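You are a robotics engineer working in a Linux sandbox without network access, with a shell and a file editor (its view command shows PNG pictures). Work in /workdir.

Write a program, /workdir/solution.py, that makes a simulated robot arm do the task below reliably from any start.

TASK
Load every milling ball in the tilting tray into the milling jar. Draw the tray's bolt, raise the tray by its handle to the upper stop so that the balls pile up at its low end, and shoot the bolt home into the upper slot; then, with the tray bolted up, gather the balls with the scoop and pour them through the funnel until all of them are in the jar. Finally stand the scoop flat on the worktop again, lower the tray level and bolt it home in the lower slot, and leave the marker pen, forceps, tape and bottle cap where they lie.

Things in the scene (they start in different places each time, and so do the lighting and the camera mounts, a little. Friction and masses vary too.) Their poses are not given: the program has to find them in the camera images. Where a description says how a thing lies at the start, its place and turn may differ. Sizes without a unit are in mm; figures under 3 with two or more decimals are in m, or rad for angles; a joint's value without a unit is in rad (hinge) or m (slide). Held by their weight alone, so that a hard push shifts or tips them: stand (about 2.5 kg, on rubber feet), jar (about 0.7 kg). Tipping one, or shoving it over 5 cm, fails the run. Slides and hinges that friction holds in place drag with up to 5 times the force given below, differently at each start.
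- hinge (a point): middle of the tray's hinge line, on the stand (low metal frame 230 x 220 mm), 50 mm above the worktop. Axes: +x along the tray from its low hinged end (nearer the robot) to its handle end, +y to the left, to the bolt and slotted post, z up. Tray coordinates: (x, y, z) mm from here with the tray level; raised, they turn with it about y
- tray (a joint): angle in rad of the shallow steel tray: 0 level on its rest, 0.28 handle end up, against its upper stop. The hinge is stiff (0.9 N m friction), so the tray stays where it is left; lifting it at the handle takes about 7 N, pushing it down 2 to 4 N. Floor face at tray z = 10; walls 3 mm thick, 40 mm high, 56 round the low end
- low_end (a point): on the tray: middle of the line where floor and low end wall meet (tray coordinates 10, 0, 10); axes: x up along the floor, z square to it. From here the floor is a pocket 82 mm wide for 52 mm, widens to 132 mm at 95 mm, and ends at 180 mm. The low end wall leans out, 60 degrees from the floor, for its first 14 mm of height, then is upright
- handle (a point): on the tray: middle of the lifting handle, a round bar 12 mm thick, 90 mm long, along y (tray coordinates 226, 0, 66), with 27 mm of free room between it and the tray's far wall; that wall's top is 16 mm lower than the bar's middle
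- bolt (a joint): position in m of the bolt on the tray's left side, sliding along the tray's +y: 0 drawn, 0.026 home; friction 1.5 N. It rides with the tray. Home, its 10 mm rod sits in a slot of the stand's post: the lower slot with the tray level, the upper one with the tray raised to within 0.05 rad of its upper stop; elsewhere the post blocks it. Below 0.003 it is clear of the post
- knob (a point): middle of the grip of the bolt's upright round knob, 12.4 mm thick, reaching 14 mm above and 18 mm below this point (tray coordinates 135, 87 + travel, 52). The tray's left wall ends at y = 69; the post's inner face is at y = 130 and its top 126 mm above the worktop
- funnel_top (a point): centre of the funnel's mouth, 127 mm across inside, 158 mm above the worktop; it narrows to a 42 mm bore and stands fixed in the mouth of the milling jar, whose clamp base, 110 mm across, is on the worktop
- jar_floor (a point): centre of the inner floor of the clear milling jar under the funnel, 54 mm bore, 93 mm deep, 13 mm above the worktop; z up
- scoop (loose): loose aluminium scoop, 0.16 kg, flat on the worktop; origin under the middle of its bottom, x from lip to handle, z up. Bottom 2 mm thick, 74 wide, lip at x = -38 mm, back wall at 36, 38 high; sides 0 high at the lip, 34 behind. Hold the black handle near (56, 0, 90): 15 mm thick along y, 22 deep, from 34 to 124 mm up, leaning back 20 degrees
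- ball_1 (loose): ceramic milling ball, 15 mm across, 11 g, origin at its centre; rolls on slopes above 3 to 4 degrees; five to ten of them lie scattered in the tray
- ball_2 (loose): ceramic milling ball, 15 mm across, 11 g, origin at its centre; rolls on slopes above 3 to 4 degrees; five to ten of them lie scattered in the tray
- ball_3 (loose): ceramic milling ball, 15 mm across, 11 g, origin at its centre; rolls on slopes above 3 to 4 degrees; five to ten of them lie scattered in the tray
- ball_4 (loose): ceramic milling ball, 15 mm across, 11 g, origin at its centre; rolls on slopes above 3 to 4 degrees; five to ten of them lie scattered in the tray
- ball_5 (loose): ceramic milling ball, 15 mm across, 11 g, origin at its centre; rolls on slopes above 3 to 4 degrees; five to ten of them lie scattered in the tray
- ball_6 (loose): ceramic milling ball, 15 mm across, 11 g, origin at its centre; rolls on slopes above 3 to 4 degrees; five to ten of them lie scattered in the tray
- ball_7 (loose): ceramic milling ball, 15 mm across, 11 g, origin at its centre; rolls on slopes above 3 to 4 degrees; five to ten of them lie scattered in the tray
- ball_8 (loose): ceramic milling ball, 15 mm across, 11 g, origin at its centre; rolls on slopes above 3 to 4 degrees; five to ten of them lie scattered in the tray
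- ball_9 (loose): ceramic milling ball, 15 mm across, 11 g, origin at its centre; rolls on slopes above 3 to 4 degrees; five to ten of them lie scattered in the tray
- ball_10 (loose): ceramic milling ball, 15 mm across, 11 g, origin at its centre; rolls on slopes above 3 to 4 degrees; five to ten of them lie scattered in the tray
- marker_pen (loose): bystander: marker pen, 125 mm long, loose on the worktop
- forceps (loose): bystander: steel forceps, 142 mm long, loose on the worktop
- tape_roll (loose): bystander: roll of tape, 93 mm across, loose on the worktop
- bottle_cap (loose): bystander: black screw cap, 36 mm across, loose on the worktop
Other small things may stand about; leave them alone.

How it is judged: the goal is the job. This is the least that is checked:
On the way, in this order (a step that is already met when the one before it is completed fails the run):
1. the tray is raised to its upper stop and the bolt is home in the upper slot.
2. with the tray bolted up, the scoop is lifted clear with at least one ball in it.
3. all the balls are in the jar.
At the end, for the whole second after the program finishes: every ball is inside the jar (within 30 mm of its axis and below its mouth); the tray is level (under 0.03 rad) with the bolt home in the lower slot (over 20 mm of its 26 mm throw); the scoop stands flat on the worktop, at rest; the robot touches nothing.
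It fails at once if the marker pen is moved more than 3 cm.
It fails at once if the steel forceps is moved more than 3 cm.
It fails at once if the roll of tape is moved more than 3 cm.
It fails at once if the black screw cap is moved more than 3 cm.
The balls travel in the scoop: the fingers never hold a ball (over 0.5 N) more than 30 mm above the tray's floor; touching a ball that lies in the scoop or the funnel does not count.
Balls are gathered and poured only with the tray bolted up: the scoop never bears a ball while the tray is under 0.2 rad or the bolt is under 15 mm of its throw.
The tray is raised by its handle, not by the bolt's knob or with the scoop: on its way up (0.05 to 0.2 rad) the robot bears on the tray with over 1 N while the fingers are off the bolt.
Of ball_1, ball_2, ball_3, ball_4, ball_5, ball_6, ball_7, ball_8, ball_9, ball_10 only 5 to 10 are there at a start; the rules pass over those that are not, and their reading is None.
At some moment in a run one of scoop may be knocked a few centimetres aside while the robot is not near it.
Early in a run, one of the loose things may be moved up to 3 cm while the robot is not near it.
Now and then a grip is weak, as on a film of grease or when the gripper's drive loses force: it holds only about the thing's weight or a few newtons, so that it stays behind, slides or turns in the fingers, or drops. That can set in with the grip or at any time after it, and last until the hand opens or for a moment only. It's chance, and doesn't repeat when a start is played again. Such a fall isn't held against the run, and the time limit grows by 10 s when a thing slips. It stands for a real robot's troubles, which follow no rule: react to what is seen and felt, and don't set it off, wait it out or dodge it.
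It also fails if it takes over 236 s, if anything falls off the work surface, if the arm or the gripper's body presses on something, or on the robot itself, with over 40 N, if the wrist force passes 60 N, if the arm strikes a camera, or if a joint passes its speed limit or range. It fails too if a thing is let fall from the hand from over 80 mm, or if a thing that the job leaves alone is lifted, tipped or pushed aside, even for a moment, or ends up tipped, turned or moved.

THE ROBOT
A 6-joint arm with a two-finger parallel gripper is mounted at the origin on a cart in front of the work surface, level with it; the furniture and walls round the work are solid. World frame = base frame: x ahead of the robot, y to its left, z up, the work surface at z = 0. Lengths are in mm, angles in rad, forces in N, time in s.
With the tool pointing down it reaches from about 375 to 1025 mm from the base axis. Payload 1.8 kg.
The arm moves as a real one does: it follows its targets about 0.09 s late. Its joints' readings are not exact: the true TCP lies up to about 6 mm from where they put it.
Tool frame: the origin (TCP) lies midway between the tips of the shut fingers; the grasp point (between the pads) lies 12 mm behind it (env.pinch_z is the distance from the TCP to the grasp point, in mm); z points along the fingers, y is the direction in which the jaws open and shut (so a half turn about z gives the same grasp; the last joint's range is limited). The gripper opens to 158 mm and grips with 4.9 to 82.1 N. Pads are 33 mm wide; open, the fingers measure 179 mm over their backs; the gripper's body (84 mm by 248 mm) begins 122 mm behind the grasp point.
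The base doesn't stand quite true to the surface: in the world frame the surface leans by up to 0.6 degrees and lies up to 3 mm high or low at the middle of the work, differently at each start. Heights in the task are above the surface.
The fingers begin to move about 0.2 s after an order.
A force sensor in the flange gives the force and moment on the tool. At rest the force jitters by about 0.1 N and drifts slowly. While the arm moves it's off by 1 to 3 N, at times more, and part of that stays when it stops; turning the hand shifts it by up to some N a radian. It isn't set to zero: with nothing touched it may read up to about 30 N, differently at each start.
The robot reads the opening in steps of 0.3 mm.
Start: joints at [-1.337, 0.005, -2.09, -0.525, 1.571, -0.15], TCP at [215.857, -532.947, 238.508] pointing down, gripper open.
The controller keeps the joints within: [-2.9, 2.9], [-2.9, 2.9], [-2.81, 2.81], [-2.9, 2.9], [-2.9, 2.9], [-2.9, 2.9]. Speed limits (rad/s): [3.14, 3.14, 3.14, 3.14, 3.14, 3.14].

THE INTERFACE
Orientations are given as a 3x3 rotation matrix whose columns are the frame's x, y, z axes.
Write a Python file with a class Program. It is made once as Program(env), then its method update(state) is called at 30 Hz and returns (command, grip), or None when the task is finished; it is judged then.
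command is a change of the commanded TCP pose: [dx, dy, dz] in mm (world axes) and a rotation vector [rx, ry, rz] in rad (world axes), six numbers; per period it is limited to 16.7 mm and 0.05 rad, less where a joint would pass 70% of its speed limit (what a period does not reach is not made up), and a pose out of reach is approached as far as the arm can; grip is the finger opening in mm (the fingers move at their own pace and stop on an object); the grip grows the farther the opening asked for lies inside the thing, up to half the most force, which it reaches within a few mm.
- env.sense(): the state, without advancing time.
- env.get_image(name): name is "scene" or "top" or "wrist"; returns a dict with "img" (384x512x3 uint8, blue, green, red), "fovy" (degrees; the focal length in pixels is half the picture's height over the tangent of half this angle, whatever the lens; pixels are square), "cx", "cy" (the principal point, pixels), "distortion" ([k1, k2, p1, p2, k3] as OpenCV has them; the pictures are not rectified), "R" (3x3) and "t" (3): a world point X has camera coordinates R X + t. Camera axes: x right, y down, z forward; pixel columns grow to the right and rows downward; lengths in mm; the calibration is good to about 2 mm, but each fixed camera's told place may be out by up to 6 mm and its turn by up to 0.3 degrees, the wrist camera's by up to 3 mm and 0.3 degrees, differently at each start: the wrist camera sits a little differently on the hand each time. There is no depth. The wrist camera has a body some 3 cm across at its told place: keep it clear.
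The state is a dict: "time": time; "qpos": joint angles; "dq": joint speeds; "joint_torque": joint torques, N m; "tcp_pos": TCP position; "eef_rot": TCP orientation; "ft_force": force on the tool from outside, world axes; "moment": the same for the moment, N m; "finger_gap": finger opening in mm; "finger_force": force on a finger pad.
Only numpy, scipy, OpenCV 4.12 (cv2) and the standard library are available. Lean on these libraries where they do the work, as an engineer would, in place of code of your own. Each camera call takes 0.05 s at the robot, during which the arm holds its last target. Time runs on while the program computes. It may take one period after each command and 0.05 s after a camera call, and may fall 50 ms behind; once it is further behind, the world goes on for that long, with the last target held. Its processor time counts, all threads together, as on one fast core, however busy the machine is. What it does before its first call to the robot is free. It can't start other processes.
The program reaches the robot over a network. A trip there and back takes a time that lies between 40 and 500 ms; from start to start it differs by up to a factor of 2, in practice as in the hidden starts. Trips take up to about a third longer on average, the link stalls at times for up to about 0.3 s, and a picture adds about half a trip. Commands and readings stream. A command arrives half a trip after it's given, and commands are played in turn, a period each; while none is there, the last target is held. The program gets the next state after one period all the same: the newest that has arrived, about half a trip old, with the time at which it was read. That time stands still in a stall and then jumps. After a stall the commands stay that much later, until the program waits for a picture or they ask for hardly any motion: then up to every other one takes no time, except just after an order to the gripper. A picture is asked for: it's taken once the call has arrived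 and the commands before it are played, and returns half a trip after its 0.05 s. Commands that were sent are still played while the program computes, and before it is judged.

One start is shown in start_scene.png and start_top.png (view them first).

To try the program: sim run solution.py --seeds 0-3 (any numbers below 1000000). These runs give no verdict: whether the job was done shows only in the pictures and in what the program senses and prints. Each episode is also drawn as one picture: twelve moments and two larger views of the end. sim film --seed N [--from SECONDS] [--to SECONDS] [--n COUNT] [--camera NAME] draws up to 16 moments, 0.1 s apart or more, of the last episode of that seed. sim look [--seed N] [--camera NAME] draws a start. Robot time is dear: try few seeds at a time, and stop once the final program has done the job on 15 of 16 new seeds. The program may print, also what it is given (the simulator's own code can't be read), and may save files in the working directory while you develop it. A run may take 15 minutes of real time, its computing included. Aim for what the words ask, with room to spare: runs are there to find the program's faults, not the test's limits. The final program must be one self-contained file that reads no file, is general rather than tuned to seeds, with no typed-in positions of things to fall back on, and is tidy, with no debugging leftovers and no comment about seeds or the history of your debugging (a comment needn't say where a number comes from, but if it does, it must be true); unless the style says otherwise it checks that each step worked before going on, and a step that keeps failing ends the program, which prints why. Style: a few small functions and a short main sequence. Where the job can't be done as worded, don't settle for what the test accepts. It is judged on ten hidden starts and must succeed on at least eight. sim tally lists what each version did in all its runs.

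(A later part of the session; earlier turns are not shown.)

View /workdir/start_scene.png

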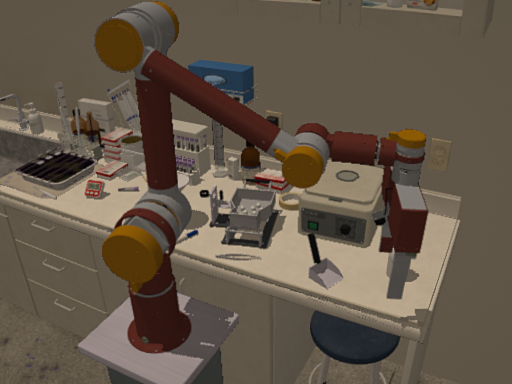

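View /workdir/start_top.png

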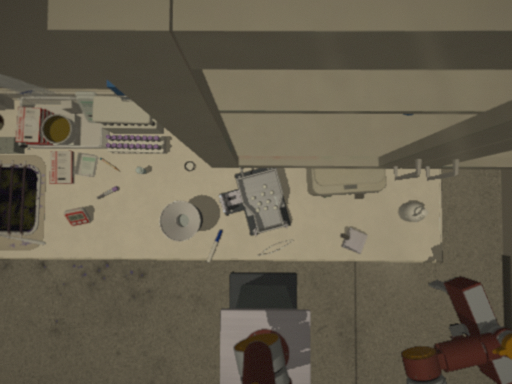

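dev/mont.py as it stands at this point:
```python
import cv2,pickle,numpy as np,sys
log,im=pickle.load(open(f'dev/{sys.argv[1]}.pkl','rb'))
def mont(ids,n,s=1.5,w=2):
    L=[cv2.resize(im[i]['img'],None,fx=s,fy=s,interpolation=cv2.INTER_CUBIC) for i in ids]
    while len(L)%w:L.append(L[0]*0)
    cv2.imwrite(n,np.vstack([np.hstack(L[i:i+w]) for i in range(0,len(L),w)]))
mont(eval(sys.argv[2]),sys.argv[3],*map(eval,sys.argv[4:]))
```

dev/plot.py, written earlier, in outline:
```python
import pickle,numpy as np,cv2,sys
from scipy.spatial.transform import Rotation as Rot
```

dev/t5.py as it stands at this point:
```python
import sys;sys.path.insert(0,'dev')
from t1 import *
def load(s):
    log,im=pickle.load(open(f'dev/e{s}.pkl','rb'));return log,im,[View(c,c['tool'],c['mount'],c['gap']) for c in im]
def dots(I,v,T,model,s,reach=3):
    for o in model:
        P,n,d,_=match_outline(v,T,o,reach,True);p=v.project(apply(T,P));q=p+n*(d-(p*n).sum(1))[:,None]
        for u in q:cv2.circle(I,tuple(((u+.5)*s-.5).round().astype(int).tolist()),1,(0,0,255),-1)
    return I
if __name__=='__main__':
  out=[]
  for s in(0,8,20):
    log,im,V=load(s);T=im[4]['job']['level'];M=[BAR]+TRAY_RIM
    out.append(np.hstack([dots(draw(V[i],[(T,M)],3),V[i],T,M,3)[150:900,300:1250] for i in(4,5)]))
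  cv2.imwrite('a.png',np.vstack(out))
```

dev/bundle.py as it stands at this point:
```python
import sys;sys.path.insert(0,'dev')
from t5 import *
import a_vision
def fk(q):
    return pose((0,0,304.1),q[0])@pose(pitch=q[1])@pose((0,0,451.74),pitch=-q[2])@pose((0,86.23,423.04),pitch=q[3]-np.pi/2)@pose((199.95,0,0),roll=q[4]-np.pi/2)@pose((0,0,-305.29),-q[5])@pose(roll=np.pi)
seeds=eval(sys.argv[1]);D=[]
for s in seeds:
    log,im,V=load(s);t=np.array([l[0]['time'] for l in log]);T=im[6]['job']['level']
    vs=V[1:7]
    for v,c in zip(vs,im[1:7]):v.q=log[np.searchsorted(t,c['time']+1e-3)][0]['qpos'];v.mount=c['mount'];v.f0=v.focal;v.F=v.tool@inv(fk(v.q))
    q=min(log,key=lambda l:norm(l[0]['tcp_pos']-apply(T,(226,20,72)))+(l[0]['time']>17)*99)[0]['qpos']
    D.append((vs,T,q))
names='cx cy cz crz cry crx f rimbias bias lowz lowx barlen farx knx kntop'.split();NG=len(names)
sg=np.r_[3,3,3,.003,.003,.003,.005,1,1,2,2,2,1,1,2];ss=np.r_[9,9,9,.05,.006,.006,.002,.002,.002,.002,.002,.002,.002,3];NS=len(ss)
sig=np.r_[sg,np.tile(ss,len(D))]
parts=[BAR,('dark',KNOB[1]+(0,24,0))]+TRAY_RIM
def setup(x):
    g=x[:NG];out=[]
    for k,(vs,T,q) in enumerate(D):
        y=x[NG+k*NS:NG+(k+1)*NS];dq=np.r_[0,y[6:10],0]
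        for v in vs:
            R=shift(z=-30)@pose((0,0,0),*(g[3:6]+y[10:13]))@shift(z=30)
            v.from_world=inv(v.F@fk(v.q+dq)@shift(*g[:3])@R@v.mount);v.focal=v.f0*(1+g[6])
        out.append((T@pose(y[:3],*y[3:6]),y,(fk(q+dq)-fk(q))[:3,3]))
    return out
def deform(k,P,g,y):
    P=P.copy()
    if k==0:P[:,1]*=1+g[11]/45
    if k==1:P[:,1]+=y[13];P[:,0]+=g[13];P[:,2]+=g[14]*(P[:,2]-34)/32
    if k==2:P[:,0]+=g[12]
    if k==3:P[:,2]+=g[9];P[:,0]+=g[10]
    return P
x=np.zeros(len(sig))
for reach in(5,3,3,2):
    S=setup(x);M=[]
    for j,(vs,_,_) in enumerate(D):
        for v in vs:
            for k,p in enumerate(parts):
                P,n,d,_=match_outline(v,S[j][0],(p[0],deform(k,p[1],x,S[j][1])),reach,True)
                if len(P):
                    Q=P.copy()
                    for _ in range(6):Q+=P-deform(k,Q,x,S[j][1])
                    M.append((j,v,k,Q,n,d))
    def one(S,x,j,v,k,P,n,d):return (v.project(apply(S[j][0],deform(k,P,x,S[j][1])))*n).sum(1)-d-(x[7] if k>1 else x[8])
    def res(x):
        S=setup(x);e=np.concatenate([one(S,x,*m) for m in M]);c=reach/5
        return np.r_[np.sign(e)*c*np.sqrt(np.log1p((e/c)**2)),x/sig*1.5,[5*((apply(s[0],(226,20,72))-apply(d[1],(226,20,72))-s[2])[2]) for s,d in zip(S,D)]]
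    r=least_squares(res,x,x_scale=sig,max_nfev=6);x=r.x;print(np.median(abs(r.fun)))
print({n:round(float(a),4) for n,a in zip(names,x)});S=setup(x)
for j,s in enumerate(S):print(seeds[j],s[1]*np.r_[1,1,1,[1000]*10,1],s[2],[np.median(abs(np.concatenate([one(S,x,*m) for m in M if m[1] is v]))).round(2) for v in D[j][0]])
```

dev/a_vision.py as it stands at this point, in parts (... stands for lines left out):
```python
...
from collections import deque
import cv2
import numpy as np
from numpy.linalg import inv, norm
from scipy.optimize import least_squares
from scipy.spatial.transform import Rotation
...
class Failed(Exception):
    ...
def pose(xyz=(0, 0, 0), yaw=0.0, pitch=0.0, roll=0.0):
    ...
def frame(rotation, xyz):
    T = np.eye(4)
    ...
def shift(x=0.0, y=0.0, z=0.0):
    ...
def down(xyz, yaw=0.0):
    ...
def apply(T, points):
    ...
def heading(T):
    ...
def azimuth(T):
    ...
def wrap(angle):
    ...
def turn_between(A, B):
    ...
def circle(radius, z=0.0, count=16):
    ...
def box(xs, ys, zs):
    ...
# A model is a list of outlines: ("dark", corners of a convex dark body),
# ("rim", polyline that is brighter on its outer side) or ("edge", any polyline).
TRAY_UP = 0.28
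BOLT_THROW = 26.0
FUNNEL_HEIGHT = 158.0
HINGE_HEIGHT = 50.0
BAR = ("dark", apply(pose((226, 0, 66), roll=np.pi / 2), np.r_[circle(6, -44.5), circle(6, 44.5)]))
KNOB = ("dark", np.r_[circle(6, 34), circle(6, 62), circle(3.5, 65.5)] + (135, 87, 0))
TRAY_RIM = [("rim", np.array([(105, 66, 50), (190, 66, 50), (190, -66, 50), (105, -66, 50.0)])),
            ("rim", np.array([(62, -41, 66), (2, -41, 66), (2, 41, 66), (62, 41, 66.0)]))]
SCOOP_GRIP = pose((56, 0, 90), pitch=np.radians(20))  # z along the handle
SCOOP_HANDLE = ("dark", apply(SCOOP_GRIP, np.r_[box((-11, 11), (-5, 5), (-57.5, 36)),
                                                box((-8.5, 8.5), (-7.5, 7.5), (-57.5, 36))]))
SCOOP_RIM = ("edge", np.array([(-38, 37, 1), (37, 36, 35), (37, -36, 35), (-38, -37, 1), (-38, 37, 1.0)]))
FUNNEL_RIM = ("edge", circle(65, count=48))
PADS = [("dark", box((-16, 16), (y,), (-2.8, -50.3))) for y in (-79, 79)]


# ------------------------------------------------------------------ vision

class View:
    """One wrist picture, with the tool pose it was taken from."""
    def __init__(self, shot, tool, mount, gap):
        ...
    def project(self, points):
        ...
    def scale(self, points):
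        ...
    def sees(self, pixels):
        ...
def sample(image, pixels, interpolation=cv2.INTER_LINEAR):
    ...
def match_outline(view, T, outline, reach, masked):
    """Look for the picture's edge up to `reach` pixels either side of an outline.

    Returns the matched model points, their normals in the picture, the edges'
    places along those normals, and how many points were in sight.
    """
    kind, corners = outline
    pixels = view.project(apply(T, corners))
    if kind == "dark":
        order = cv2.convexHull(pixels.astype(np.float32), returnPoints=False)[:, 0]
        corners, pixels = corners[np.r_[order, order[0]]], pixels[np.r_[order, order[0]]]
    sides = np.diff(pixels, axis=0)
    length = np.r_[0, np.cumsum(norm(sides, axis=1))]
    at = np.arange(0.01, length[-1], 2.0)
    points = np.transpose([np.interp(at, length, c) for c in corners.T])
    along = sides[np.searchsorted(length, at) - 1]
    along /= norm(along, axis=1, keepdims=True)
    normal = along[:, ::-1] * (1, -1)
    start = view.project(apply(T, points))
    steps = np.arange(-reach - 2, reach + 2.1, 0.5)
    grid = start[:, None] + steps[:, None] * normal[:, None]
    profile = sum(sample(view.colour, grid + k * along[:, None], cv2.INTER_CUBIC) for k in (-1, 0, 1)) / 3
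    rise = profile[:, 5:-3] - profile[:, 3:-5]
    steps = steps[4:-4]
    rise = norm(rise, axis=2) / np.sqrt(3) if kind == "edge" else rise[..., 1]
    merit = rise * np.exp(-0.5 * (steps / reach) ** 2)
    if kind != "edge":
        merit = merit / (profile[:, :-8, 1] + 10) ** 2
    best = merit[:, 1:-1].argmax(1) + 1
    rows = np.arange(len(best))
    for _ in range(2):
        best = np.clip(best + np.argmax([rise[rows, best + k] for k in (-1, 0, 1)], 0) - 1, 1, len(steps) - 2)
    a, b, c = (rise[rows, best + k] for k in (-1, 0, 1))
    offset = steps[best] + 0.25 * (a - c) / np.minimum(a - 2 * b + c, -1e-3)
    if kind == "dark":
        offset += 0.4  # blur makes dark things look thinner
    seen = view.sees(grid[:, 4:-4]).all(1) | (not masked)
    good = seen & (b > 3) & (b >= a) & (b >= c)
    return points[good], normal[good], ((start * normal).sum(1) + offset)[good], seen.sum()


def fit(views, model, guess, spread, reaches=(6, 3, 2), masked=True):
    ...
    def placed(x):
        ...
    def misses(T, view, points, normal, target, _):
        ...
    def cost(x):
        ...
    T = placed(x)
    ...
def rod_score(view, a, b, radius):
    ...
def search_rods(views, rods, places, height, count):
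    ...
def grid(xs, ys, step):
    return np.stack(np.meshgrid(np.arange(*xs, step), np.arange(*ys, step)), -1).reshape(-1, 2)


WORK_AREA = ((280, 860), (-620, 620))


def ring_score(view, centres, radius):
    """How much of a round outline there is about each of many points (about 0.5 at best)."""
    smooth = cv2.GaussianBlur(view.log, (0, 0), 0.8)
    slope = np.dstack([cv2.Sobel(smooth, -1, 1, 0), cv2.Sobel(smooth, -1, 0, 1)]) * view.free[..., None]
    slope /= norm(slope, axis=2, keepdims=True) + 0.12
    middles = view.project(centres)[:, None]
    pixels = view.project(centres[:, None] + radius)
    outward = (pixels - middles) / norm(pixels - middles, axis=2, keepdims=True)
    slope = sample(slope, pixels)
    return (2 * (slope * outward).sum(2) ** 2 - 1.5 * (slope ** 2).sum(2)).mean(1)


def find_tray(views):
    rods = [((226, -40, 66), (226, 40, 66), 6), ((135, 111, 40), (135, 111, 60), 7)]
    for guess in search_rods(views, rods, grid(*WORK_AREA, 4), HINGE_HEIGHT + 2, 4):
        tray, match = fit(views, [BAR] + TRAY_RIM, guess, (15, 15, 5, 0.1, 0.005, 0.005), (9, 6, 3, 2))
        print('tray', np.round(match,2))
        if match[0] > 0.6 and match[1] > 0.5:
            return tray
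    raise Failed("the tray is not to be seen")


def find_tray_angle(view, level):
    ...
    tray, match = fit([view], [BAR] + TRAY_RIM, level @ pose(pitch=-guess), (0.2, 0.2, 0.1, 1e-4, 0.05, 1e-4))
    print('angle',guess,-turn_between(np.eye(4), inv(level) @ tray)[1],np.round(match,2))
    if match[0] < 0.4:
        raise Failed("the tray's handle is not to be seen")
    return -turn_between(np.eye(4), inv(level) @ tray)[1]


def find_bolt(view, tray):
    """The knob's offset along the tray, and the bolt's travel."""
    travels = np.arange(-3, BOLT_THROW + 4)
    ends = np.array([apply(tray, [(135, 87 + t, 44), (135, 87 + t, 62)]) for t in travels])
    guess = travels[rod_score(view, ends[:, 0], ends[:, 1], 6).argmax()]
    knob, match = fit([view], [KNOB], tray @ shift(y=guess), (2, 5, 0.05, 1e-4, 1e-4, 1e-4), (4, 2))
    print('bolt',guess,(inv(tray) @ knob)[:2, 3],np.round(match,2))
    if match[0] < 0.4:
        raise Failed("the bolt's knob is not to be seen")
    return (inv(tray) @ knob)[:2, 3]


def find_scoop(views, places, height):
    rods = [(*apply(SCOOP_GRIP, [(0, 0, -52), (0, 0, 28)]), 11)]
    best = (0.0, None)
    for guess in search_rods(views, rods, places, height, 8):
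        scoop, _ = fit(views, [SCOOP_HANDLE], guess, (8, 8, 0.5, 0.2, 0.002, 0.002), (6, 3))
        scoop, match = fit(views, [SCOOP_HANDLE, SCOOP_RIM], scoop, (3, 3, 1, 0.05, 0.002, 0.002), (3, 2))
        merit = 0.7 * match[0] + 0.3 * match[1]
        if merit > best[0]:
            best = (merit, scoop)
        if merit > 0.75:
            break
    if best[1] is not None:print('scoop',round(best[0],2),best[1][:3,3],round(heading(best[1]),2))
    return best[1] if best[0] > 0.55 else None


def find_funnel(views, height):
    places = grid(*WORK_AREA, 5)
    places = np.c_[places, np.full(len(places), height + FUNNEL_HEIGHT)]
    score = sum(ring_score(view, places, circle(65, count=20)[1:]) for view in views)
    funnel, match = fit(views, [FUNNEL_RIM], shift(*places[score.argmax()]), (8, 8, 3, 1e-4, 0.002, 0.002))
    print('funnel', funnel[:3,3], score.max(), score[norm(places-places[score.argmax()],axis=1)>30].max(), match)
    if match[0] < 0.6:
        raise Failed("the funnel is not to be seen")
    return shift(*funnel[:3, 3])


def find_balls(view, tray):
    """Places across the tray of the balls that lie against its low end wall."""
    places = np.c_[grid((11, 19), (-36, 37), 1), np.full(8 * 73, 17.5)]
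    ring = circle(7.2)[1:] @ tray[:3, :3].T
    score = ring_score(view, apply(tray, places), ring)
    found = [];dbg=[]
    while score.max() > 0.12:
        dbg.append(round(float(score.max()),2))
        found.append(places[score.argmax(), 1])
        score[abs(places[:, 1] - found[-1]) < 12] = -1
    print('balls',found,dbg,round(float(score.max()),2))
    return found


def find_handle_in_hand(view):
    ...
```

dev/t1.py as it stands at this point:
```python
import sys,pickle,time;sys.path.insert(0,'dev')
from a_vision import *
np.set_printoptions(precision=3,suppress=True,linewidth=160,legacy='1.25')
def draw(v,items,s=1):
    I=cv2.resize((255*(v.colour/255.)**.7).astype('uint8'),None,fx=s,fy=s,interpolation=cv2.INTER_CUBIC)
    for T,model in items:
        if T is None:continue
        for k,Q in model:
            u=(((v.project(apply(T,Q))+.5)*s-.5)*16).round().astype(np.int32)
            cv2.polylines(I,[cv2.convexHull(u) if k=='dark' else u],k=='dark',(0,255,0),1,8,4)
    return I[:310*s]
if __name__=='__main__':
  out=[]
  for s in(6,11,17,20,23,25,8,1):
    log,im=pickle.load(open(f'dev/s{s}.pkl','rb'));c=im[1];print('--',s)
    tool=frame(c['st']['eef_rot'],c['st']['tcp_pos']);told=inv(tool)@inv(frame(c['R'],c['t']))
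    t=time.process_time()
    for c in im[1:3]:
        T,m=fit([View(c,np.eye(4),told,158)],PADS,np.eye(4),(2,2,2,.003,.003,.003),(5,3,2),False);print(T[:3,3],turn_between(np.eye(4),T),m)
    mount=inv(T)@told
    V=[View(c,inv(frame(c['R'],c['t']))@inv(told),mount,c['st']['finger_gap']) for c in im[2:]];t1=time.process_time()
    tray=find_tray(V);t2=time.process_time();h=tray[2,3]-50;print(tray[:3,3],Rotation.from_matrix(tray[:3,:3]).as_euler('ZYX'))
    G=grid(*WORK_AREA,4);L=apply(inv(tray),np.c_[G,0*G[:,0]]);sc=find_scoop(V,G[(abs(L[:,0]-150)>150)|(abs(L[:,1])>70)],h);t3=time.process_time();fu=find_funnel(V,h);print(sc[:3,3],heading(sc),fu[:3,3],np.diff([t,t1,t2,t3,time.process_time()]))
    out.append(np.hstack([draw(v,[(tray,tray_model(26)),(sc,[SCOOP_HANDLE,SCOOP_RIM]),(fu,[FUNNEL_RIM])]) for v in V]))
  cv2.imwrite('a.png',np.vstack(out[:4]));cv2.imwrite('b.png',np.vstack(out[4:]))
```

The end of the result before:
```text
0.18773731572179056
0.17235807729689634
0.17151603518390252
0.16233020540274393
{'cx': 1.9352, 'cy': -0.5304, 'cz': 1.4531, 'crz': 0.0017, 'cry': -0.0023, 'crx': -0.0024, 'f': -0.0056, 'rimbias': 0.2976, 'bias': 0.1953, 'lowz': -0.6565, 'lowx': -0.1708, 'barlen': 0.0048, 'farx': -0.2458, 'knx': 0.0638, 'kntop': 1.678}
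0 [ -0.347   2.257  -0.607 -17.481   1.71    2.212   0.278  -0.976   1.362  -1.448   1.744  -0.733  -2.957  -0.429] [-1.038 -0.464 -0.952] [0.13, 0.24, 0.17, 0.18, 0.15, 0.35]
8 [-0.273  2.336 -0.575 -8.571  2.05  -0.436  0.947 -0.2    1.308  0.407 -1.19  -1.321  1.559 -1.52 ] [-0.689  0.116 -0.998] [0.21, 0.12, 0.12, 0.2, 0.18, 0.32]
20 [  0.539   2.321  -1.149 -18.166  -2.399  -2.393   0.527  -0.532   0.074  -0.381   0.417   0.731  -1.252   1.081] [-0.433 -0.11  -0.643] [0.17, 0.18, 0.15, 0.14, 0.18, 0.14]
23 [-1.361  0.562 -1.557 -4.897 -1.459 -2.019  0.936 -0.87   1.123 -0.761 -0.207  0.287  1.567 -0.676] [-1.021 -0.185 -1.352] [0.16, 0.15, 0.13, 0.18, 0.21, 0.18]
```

```bash
cd /workdir; sed -i 's/^sg=np.r_\[3,3,3,.003,.003,.003,.005,1,1,2,2,2,1,1,2\]/sg=np.r_[3,3,3,1e-5,1e-5,1e-5,1e-5,1,1,2,2,2,1,1,2]/' dev/bundle.py; OMP_NUM_THREADS=1 python3 dev/bundle.py 0,8,20,23
python3 dev/plot.py e0 60 76; python3 dev/mont.py e0 'range(14,26)' b.png 1 4; python3 -c "
import pickle
for s in(0,20):
  for i,v in enumerate(pickle.load(open(f'dev/e{s}.pkl','rb'))[1]):print(i,round(v['time'],1),end=' | ')
  print()"
```

View /workdir/a.png

View /workdir/b.png

```text
0.19621918765967936
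0.1783988463413551
0.17903894582099167
0.17114454119612496
{'cx': 1.9877, 'cy': -0.3907, 'cz': -0.4811, 'crz': 0.0, 'cry': -0.0, 'crx': -0.0, 'f': -0.0, 'rimbias': 0.3178, 'bias': 0.1817, 'lowz': -0.5472, 'lowx': -0.3276, 'barlen': 0.0463, 'farx': -0.3031, 'knx': -0.0188, 'kntop': 1.9454}
0 [ -0.596   1.905  -1.232 -17.472   2.291   2.715   1.041  -1.505   1.191  -1.969   3.274  -0.636  -4.475  -0.343] [-1.433 -0.631 -1.694] [0.17, 0.21, 0.2, 0.15, 0.14, 0.33]
8 [-0.794  2.216 -1.223 -8.779  2.791  0.829  1.661 -0.684  1.597 -0.291  0.44  -1.14   0.043 -1.563] [-1.193 -0.103 -1.778] [0.22, 0.13, 0.14, 0.17, 0.21, 0.27]
20 [  0.436   2.037  -1.587 -18.311  -1.74   -0.83    1.162  -0.731   0.146  -1.093   2.317   0.791  -2.852   1.106] [-0.689 -0.324 -1.189] [0.22, 0.18, 0.17, 0.16, 0.16, 0.17]
23 [-1.551  0.221 -2.148 -5.201 -0.689 -1.023  1.697 -1.256  1.142 -1.409  1.68   0.246 -0.016 -0.696] [-1.393 -0.365 -2.103] [0.21, 0.17, 0.15, 0.21, 0.22, 0.24]
0 0.4 | 1 2.2 | 2 4.0 | 3 5.6 | 4 8.9 | 5 11.5 | 6 15.6 | 7 21.1 | 8 29.2 | 9 30.6 | 10 36.9 | 11 40.4 | 12 41.7 | 13 51.5 | 14 53.8 | 15 54.6 | 16 59.3 | 17 72.7 | 18 83.2 | 19 85.7 | 20 87.2 | 21 97.2 | 22 99.4 | 23 100.2 | 24 104.8 | 25 118.8 | 26 122.4 | 27 127.6 | 28 129.8 | 29 137.9 | 30 140.4 | 31 141.8 | 32 145.6 | 
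0 0.4 | 1 2.4 | 2 4.1 | 3 5.8 | 4 9.4 | 5 12.1 | 6 16.3 | 7 21.8 | 8 29.8 | 9 31.1 | 10 36.8 | 11 39.6 | 12 41.0 | 13 51.7 | 14 54.0 | 15 54.8 | 16 59.1 | 17 72.1 | 18 81.4 | 19 82.0 | 20 84.4 | 21 85.2 | 22 89.6 | 23 97.8 | 24 102.4 | 25 108.1 |
```

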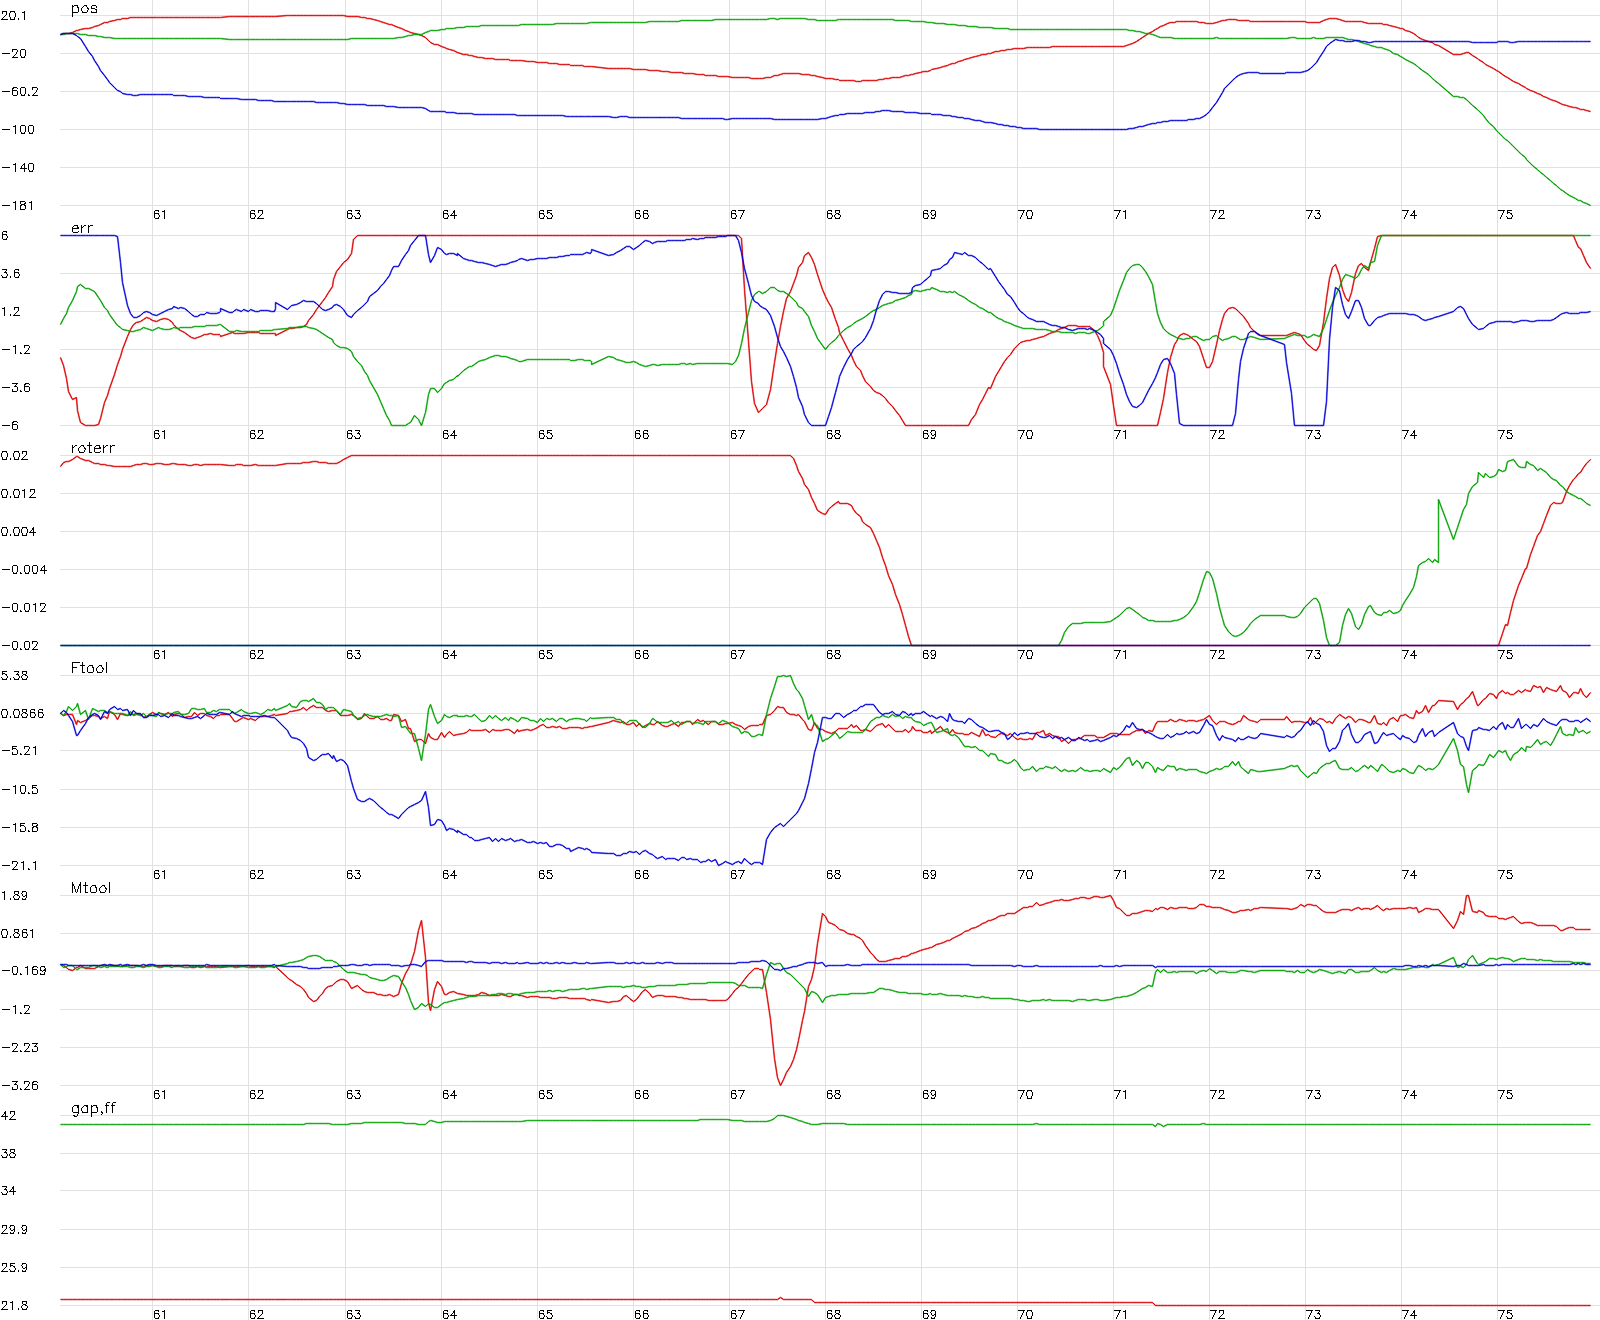

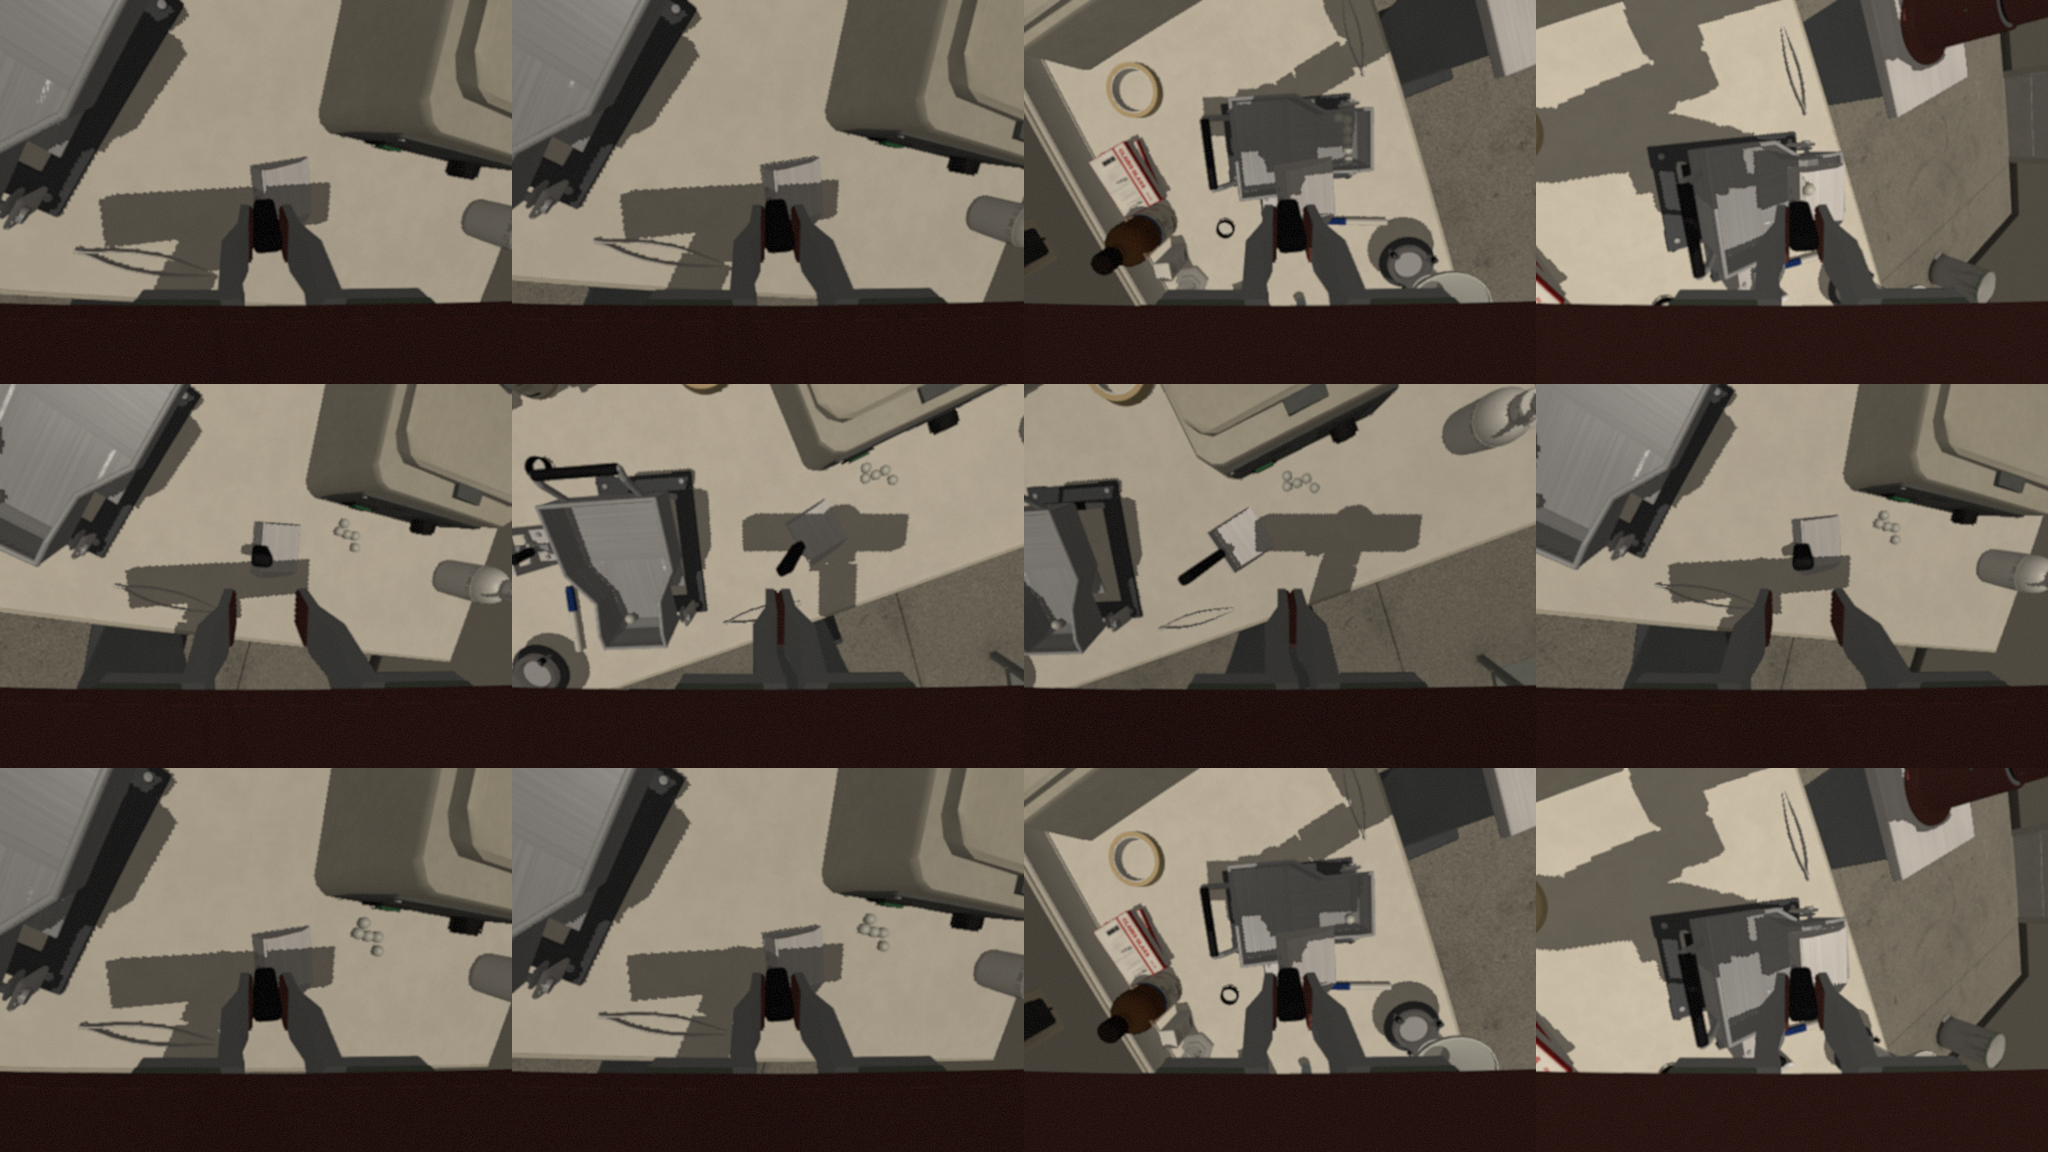

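```bash
cd /workdir; cat > dev/t6.py <<'E'
import sys;sys.path.insert(0,'dev')
from t5 import *
from plot import plot
S=[]
for s in(0,8,20):
    log,im,V=load(s);L=[l for l in log if 22.5<l[0]['time']<29.5];T=im[6]['job']['level'];t=np.array([l[0]['time'] for l in L])
    P=apply(inv(T),[l[0]['tcp_pos'] for l in L]);C=apply(inv(T),[l[1] for l in L]);ang=lambda P:np.arctan2(P[:,2],P[:,0])-np.arctan2(53,226)
    F=np.array([l[0]['ft_force'] for l in L]);F=(F-F[0])@T[:3,:3];tt=np.linspace(22.6,29.4,200);I=lambda Y:np.array([np.interp(tt,t,y) for y in Y.T]).T
    S+=[('ang%d'%s,I(np.clip(np.c_[ang(P),ang(C)],.24,.32))),('F',I(F))]
plot(tt,S,'a.png',H=180)
out=[]
for s,ids in((0,(9,16,24,28)),(20,(9,16,22,23)),(8,(7,8,9,10))):
    log,im,V=load(s);T=im[6]['job']['level']@pose(pitch=-.28);row=[]
    for i in ids:
        g=np.stack(np.meshgrid(np.arange(-10,70,.25),np.arange(50,-50,-.25)),-1);P=np.dstack([g,np.full(g.shape[:2],17.5)])
        row.append((255*(sample(V[i].colour,V[i].project(apply(T,P)),cv2.INTER_CUBIC).clip(0,255)/255)**.7).astype('uint8'))
    out.append(np.hstack(row))
cv2.imwrite('b.png',np.vstack(out))
E
python3 dev/t6.py
```

View /workdir/a.png

View /workdir/b.png

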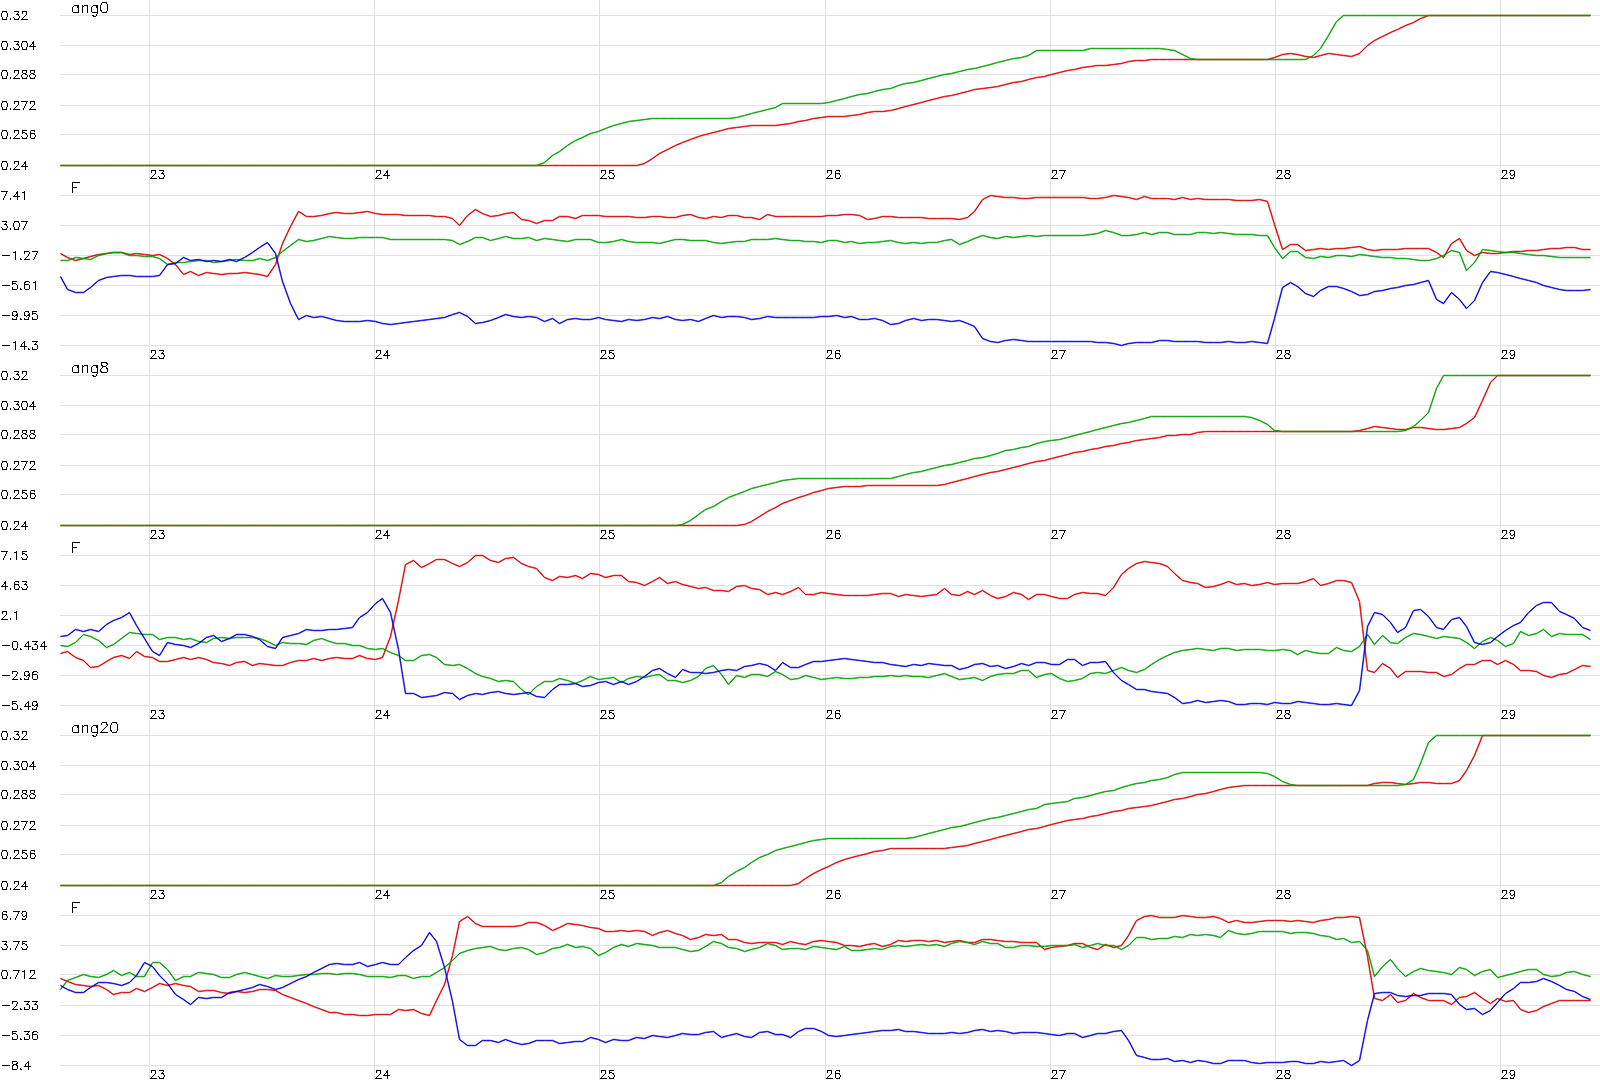

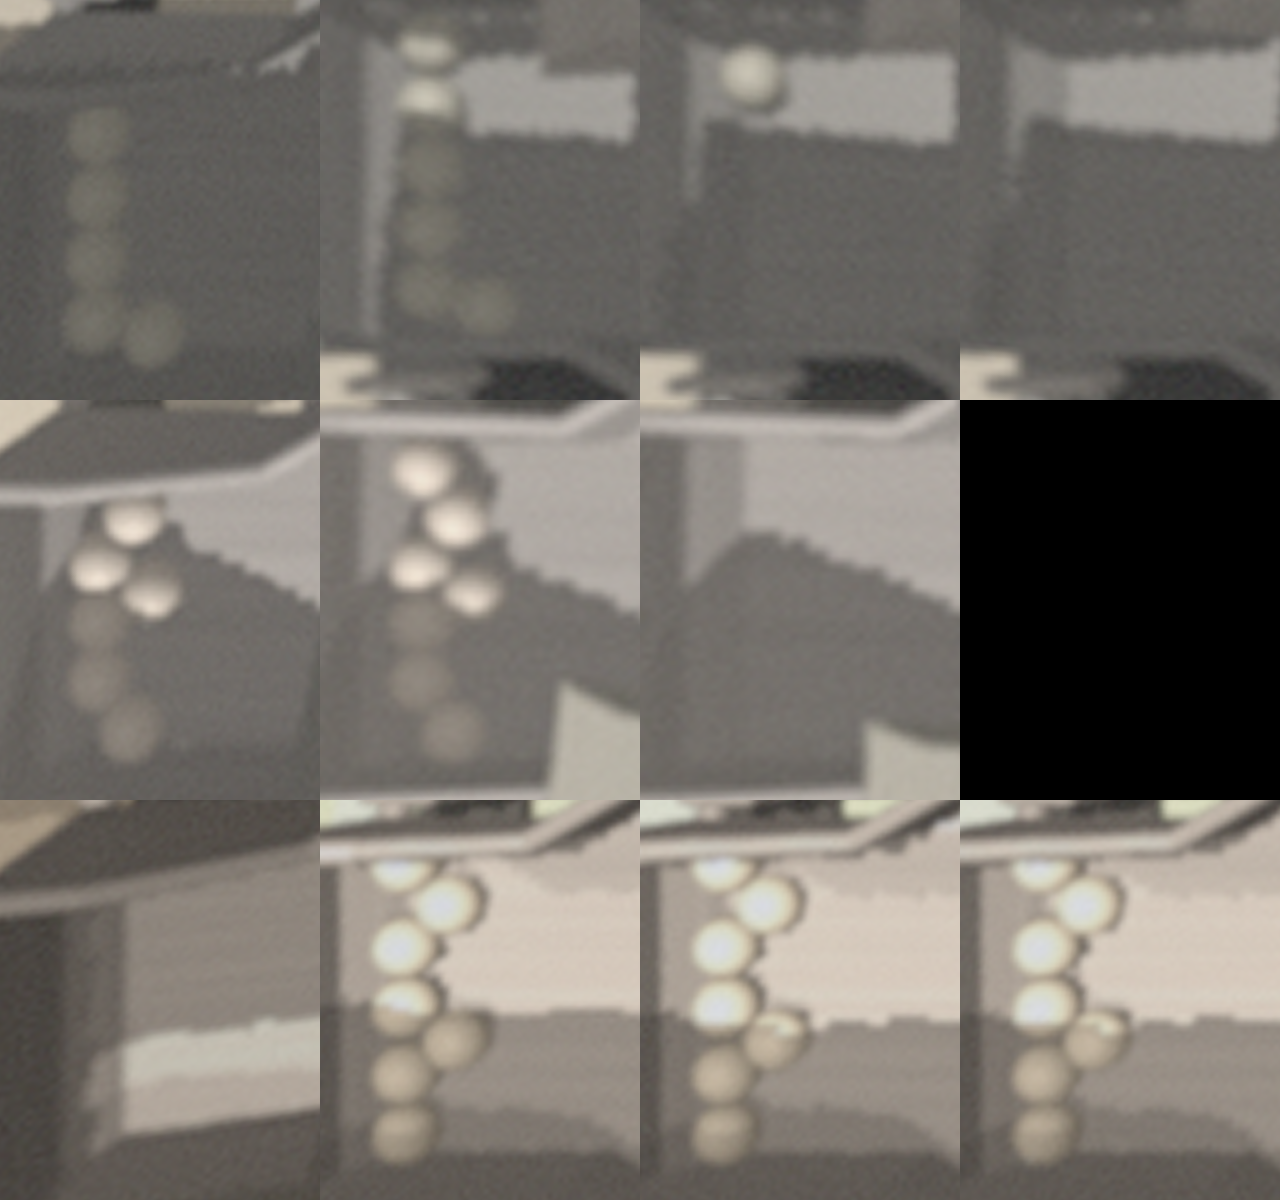

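```bash
cd /workdir; python3 - <<'E'
s=open('dev/a_vision.py').read()
s=s.replace("box((-16, 16), (y,), (-2.8, -50.3))) for y in (-79, 79)]","box((-14, 18), (y,), (-3.5, -51))) for y in (-79.4, 78.6)]  # as they show in the picture")
s=s.replace("circle(6, 34), circle(6, 62), circle(3.5, 65.5)","circle(6, 34), circle(6, 64), circle(4.5, 66)")
s=s.replace('''    if kind == "dark":
        offset += 0.4  # blur makes dark things look thinner''','''    offset += {"dark": 0.55, "rim": 0.3, "edge": 0}[kind]  # blur lets the bright side spread''')
a=s.index('def ring_score');b=s.index('def find_tray(')
s=s[:a]+'''def ring_slopes(view, centres, ring):
    """The picture's brightness slope (at most 1) on a ring about each centre: outwards and round."""
    slope = np.dstack([cv2.Sobel(view.log, -1, 1, 0), cv2.Sobel(view.log, -1, 0, 1)]) * view.free[..., None]
    slope /= np.hypot(norm(slope, axis=2, keepdims=True), 0.25)
    pixels = view.project(centres[:, None] + ring)
    outward = pixels - view.project(centres)[:, None]
    outward /= norm(outward, axis=2, keepdims=True)
    slope = sample(slope, pixels)
    return (slope * outward).sum(2), (slope * outward[..., ::-1] * (1, -1)).sum(2)


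'''+s[b:]
s=s.replace("    score = sum(ring_score(view, places, circle(65, count=20)[1:]) for view in views)\n","""    slopes = (ring_slopes(view, places, circle(65, count=20)[1:]) for view in views)
    score = sum((outward ** 2 - 2 * round_ ** 2).mean(1) for outward, round_ in slopes)
""")
a=s.index('def find_balls')
s=s[:a]+'''def ball_score(view, centres):
    """About 0.5 or more where the picture shows a ball: it gets darker towards its outline all round."""
    scores = []
    for radius in (5.5, 7.3):
        outward, round_ = ring_slopes(view, centres, circle(radius, count=24)[1:] @ view.from_world[:3, :3])
        scores.append(np.clip(-outward - 1.2 * abs(round_), -0.1, 0.6).mean(1) / 0.6)
    return np.max(scores, 0)


def find_balls(view, tray):
    """Places across the tray of the balls that lie at its low end."""
    places = grid((12, 30), (-35, 36), 1)
    score = ball_score(view, apply(tray, np.c_[places, np.full(len(places), 17.5)]))
    found = [];dbg=[]
    while score.max() > 0.35:
        dbg.append((*places[score.argmax()].tolist(),round(float(score.max()),2)))
        found.append(places[score.argmax(), 1])
        score[norm(places - places[score.argmax()], axis=1) < 12] = -1
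    print('balls',dbg,round(float(score.max()),2))
    return found


def handle_ends(view):
    """Picture rows of the two ends of the scoop's handle, which shows dark between the fingers."""
    column, row = view.project(view.tool[:3, 3]).round().astype(int)
    strip = view.log[row - 50:row + 65, column - 5:column + 4].mean(1)
    middle = 45 + strip[45:65].argmin()
    light = np.flatnonzero(strip > np.median(strip[middle - 3:middle + 4]) + 0.45)
    return np.array([light[light < middle].max(initial=0), light[light > middle].min(initial=len(strip))])
'''
a=s.index('def find_bolt');b=s.index('def find_scoop')
s=s[:a]+'''def find_bolt(view, tray):
    """The bolt's travel."""
    travels = np.arange(-3, BOLT_THROW + 4)
    ends = np.array([apply(tray, [(135, 87 + t, 44), (135, 87 + t, 62)]) for t in travels])
    guess = travels[rod_score(view, ends[:, 0], ends[:, 1], 6).argmax()]
    knob, match = fit([view], [KNOB], tray @ shift(y=guess), (3, 6, 0.05, 1e-4, 1e-4, 1e-4), (5, 3, 2))
    print('bolt',guess,(inv(tray) @ knob)[:2, 3],np.round(match,2))
    if match[0] < 0.4:
        raise Failed("the bolt's knob is not to be seen")
    return (inv(tray) @ knob)[:2, 3]


'''+s[b:]
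open('dev/a_vision.py','w').write(s)
E
cat > dev/t7.py <<'E'
import sys;sys.path.insert(0,'dev')
from t5 import *
for s,ids in((0,(4,5,6,7,9,16,24,28)),(20,(4,5,6,7,9,16,22)),(8,(4,5,6,7,8,9,10)),(23,(4,5,6,7))):
    log,im,V=load(s);T=im[6]['job']['level'];print(s);find_funnel(V[1:4],T[2,3]-50)
    for i in ids:find_balls(V[i],T@pose(pitch=-.28*(i>7)))
    print([(i,handle_ends(v)) for i,v in enumerate(V) if 20<im[i]['gap']<24])
for s in(6,11,17,20,23,25,8,1):
    log,im=pickle.load(open(f'dev/s{s}.pkl','rb'));c=im[1]
    tool=frame(c['st']['eef_rot'],c['st']['tcp_pos']);told=inv(tool)@inv(frame(c['R'],c['t']))
    V=[View(c,inv(frame(c['R'],c['t']))@inv(told),told,c['st']['finger_gap']) for c in im[2:]];t=time.process_time();find_funnel(V,2);print(time.process_time()-t)
E
python3 dev/t7.py
```

```text
0
funnel [408.724 433.161 166.188] 0.8802908458200296 0.3297990973157136 [0.944954128440367]
balls [(27, -31, 0.39)] 0.28
balls [(19, -31, 0.42), (20, 23, 0.38)] 0.2
balls [(21, -12, 0.35)] 0.35
balls [(29, 21, 0.38), (15, -32, 0.36), (15, 15, 0.36)] 0.33
balls [(14, 16, 0.95), (14, 1, 0.94), (28, -34, 0.92), (13, -31, 0.87), (13, -15, 0.86)] 0.12
balls [(17, -7, 0.95), (16, -22, 0.89), (16, 26, 0.81), (18, 8, 0.68), (29, -27, 0.65)] 0.23
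balls [(17, 31, 1.0)] 0.33
balls [(22, 27, 0.56)] 0.22
[(14, array([30, 81])), (15, array([30, 81])), (16, array([30, 81])), (17, array([32, 79])), (22, array([30, 82])), (23, array([30, 82])), (24, array([30, 82])), (25, array([30, 82])), (26, array([30, 82])), (27, array([30, 81])), (28, array([30, 81]))]
20
funnel [ 425.255 -329.588  162.429] 0.8047703368822052 0.3825909230269981 [0.9182692307692307]
balls [] 0.21
balls [(23, 26, 0.41)] 0.33
balls [] 0.27
balls [(23, 26, 0.39)] 0.28
balls [(22, -33, 0.97), (14, -21, 0.93), (14, 7, 0.89), (23, 19, 0.88), (28, 0, 0.86), (13, -7, 0.62)] 0.11
balls [(15, 32, 1.0), (23, -33, 1.0), (23, 19, 1.0), (14, -20, 0.96), (14, 8, 0.95), (28, 1, 0.94), (13, -6, 0.59)] -0.07
balls [] 0.31
[(14, array([29, 81])), (15, array([29, 81])), (16, array([28, 81])), (17, array([29, 81])), (20, array([30, 79])), (21, array([30, 79])), (22, array([28, 79]))]
8
funnel [ 440.322 -301.231  159.828] 0.9859565331876552 0.34756173668761725 [0.9176470588235294]
balls [] 0.27
balls [(19, 28, 0.66), (17, -23, 0.35), (22, -10, 0.35)] 0.27
balls [(19, 1, 0.39), (20, -17, 0.37)] 0.27
balls [(19, -19, 0.66), (22, 16, 0.35)] 0.3
balls [(22, -11, 1.0), (21, 24, 0.99), (12, -1, 0.67), (12, -33, 0.66), (12, 13, 0.64), (12, -19, 0.56), (12, 34, 0.47), (28, 8, 0.39)] 0.23
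balls [(21, 24, 0.99), (23, -9, 0.8), (12, -1, 0.73), (12, 13, 0.73), (12, -33, 0.66), (12, -19, 0.57), (12, 34, 0.47), (28, 8, 0.39)] 0.27
balls [(21, 24, 0.99), (23, -9, 0.78), (12, -1, 0.74), (12, 13, 0.74), (12, -33, 0.69), (12, -19, 0.59), (12, 34, 0.5), (29, 8, 0.42)] 0.27
[]
23
funnel [446.789 245.561 161.901] 1.0918535728906837 0.33801390257729025 [0.8934707903780069]
balls [(26, 34, 0.61)] 0.18
balls [(29, 2, 0.4)] 0.25
balls [(29, -12, 0.52)] 0.22
balls [] 0.32
[]
funnel [ 422.782 -296.725  161.292] 0.87081929318189 0.3231575068077162 [0.9405204460966543]
0.4676184550000002
funnel [ 391.08  -201.264  156.619] 1.1246207238941386 0.38128267866300325 [0.9760956175298805]
0.4684564870000001
funnel [ 461.104 -283.328  155.93 ] 1.1050390996654111 0.34806812424730904 [0.8545454545454545]
0.47484769300000007
funnel [ 425.708 -329.839  161.14 ] 0.8830338274700535 0.4634338659580838 [0.8418803418803419]
0.4695171399999998
funnel [446.547 246.22  162.588] 1.123011316886695 0.32450310155599366 [0.9197080291970803]
0.46721678599999983
funnel [376.325 332.838 159.344] 1.367696815002584 0.39493234110275044 [0.9885057471264368]
0.46880196399999985
funnel [ 440.829 -300.099  158.96 ] 1.0062500438890911 0.4615285992920025 [0.9115384615384615]
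0.4634677189999996
funnel [419.475 408.932 158.297] 1.0044317312440976 0.3614594028081816 [0.9726027397260274]
0.47101799
```

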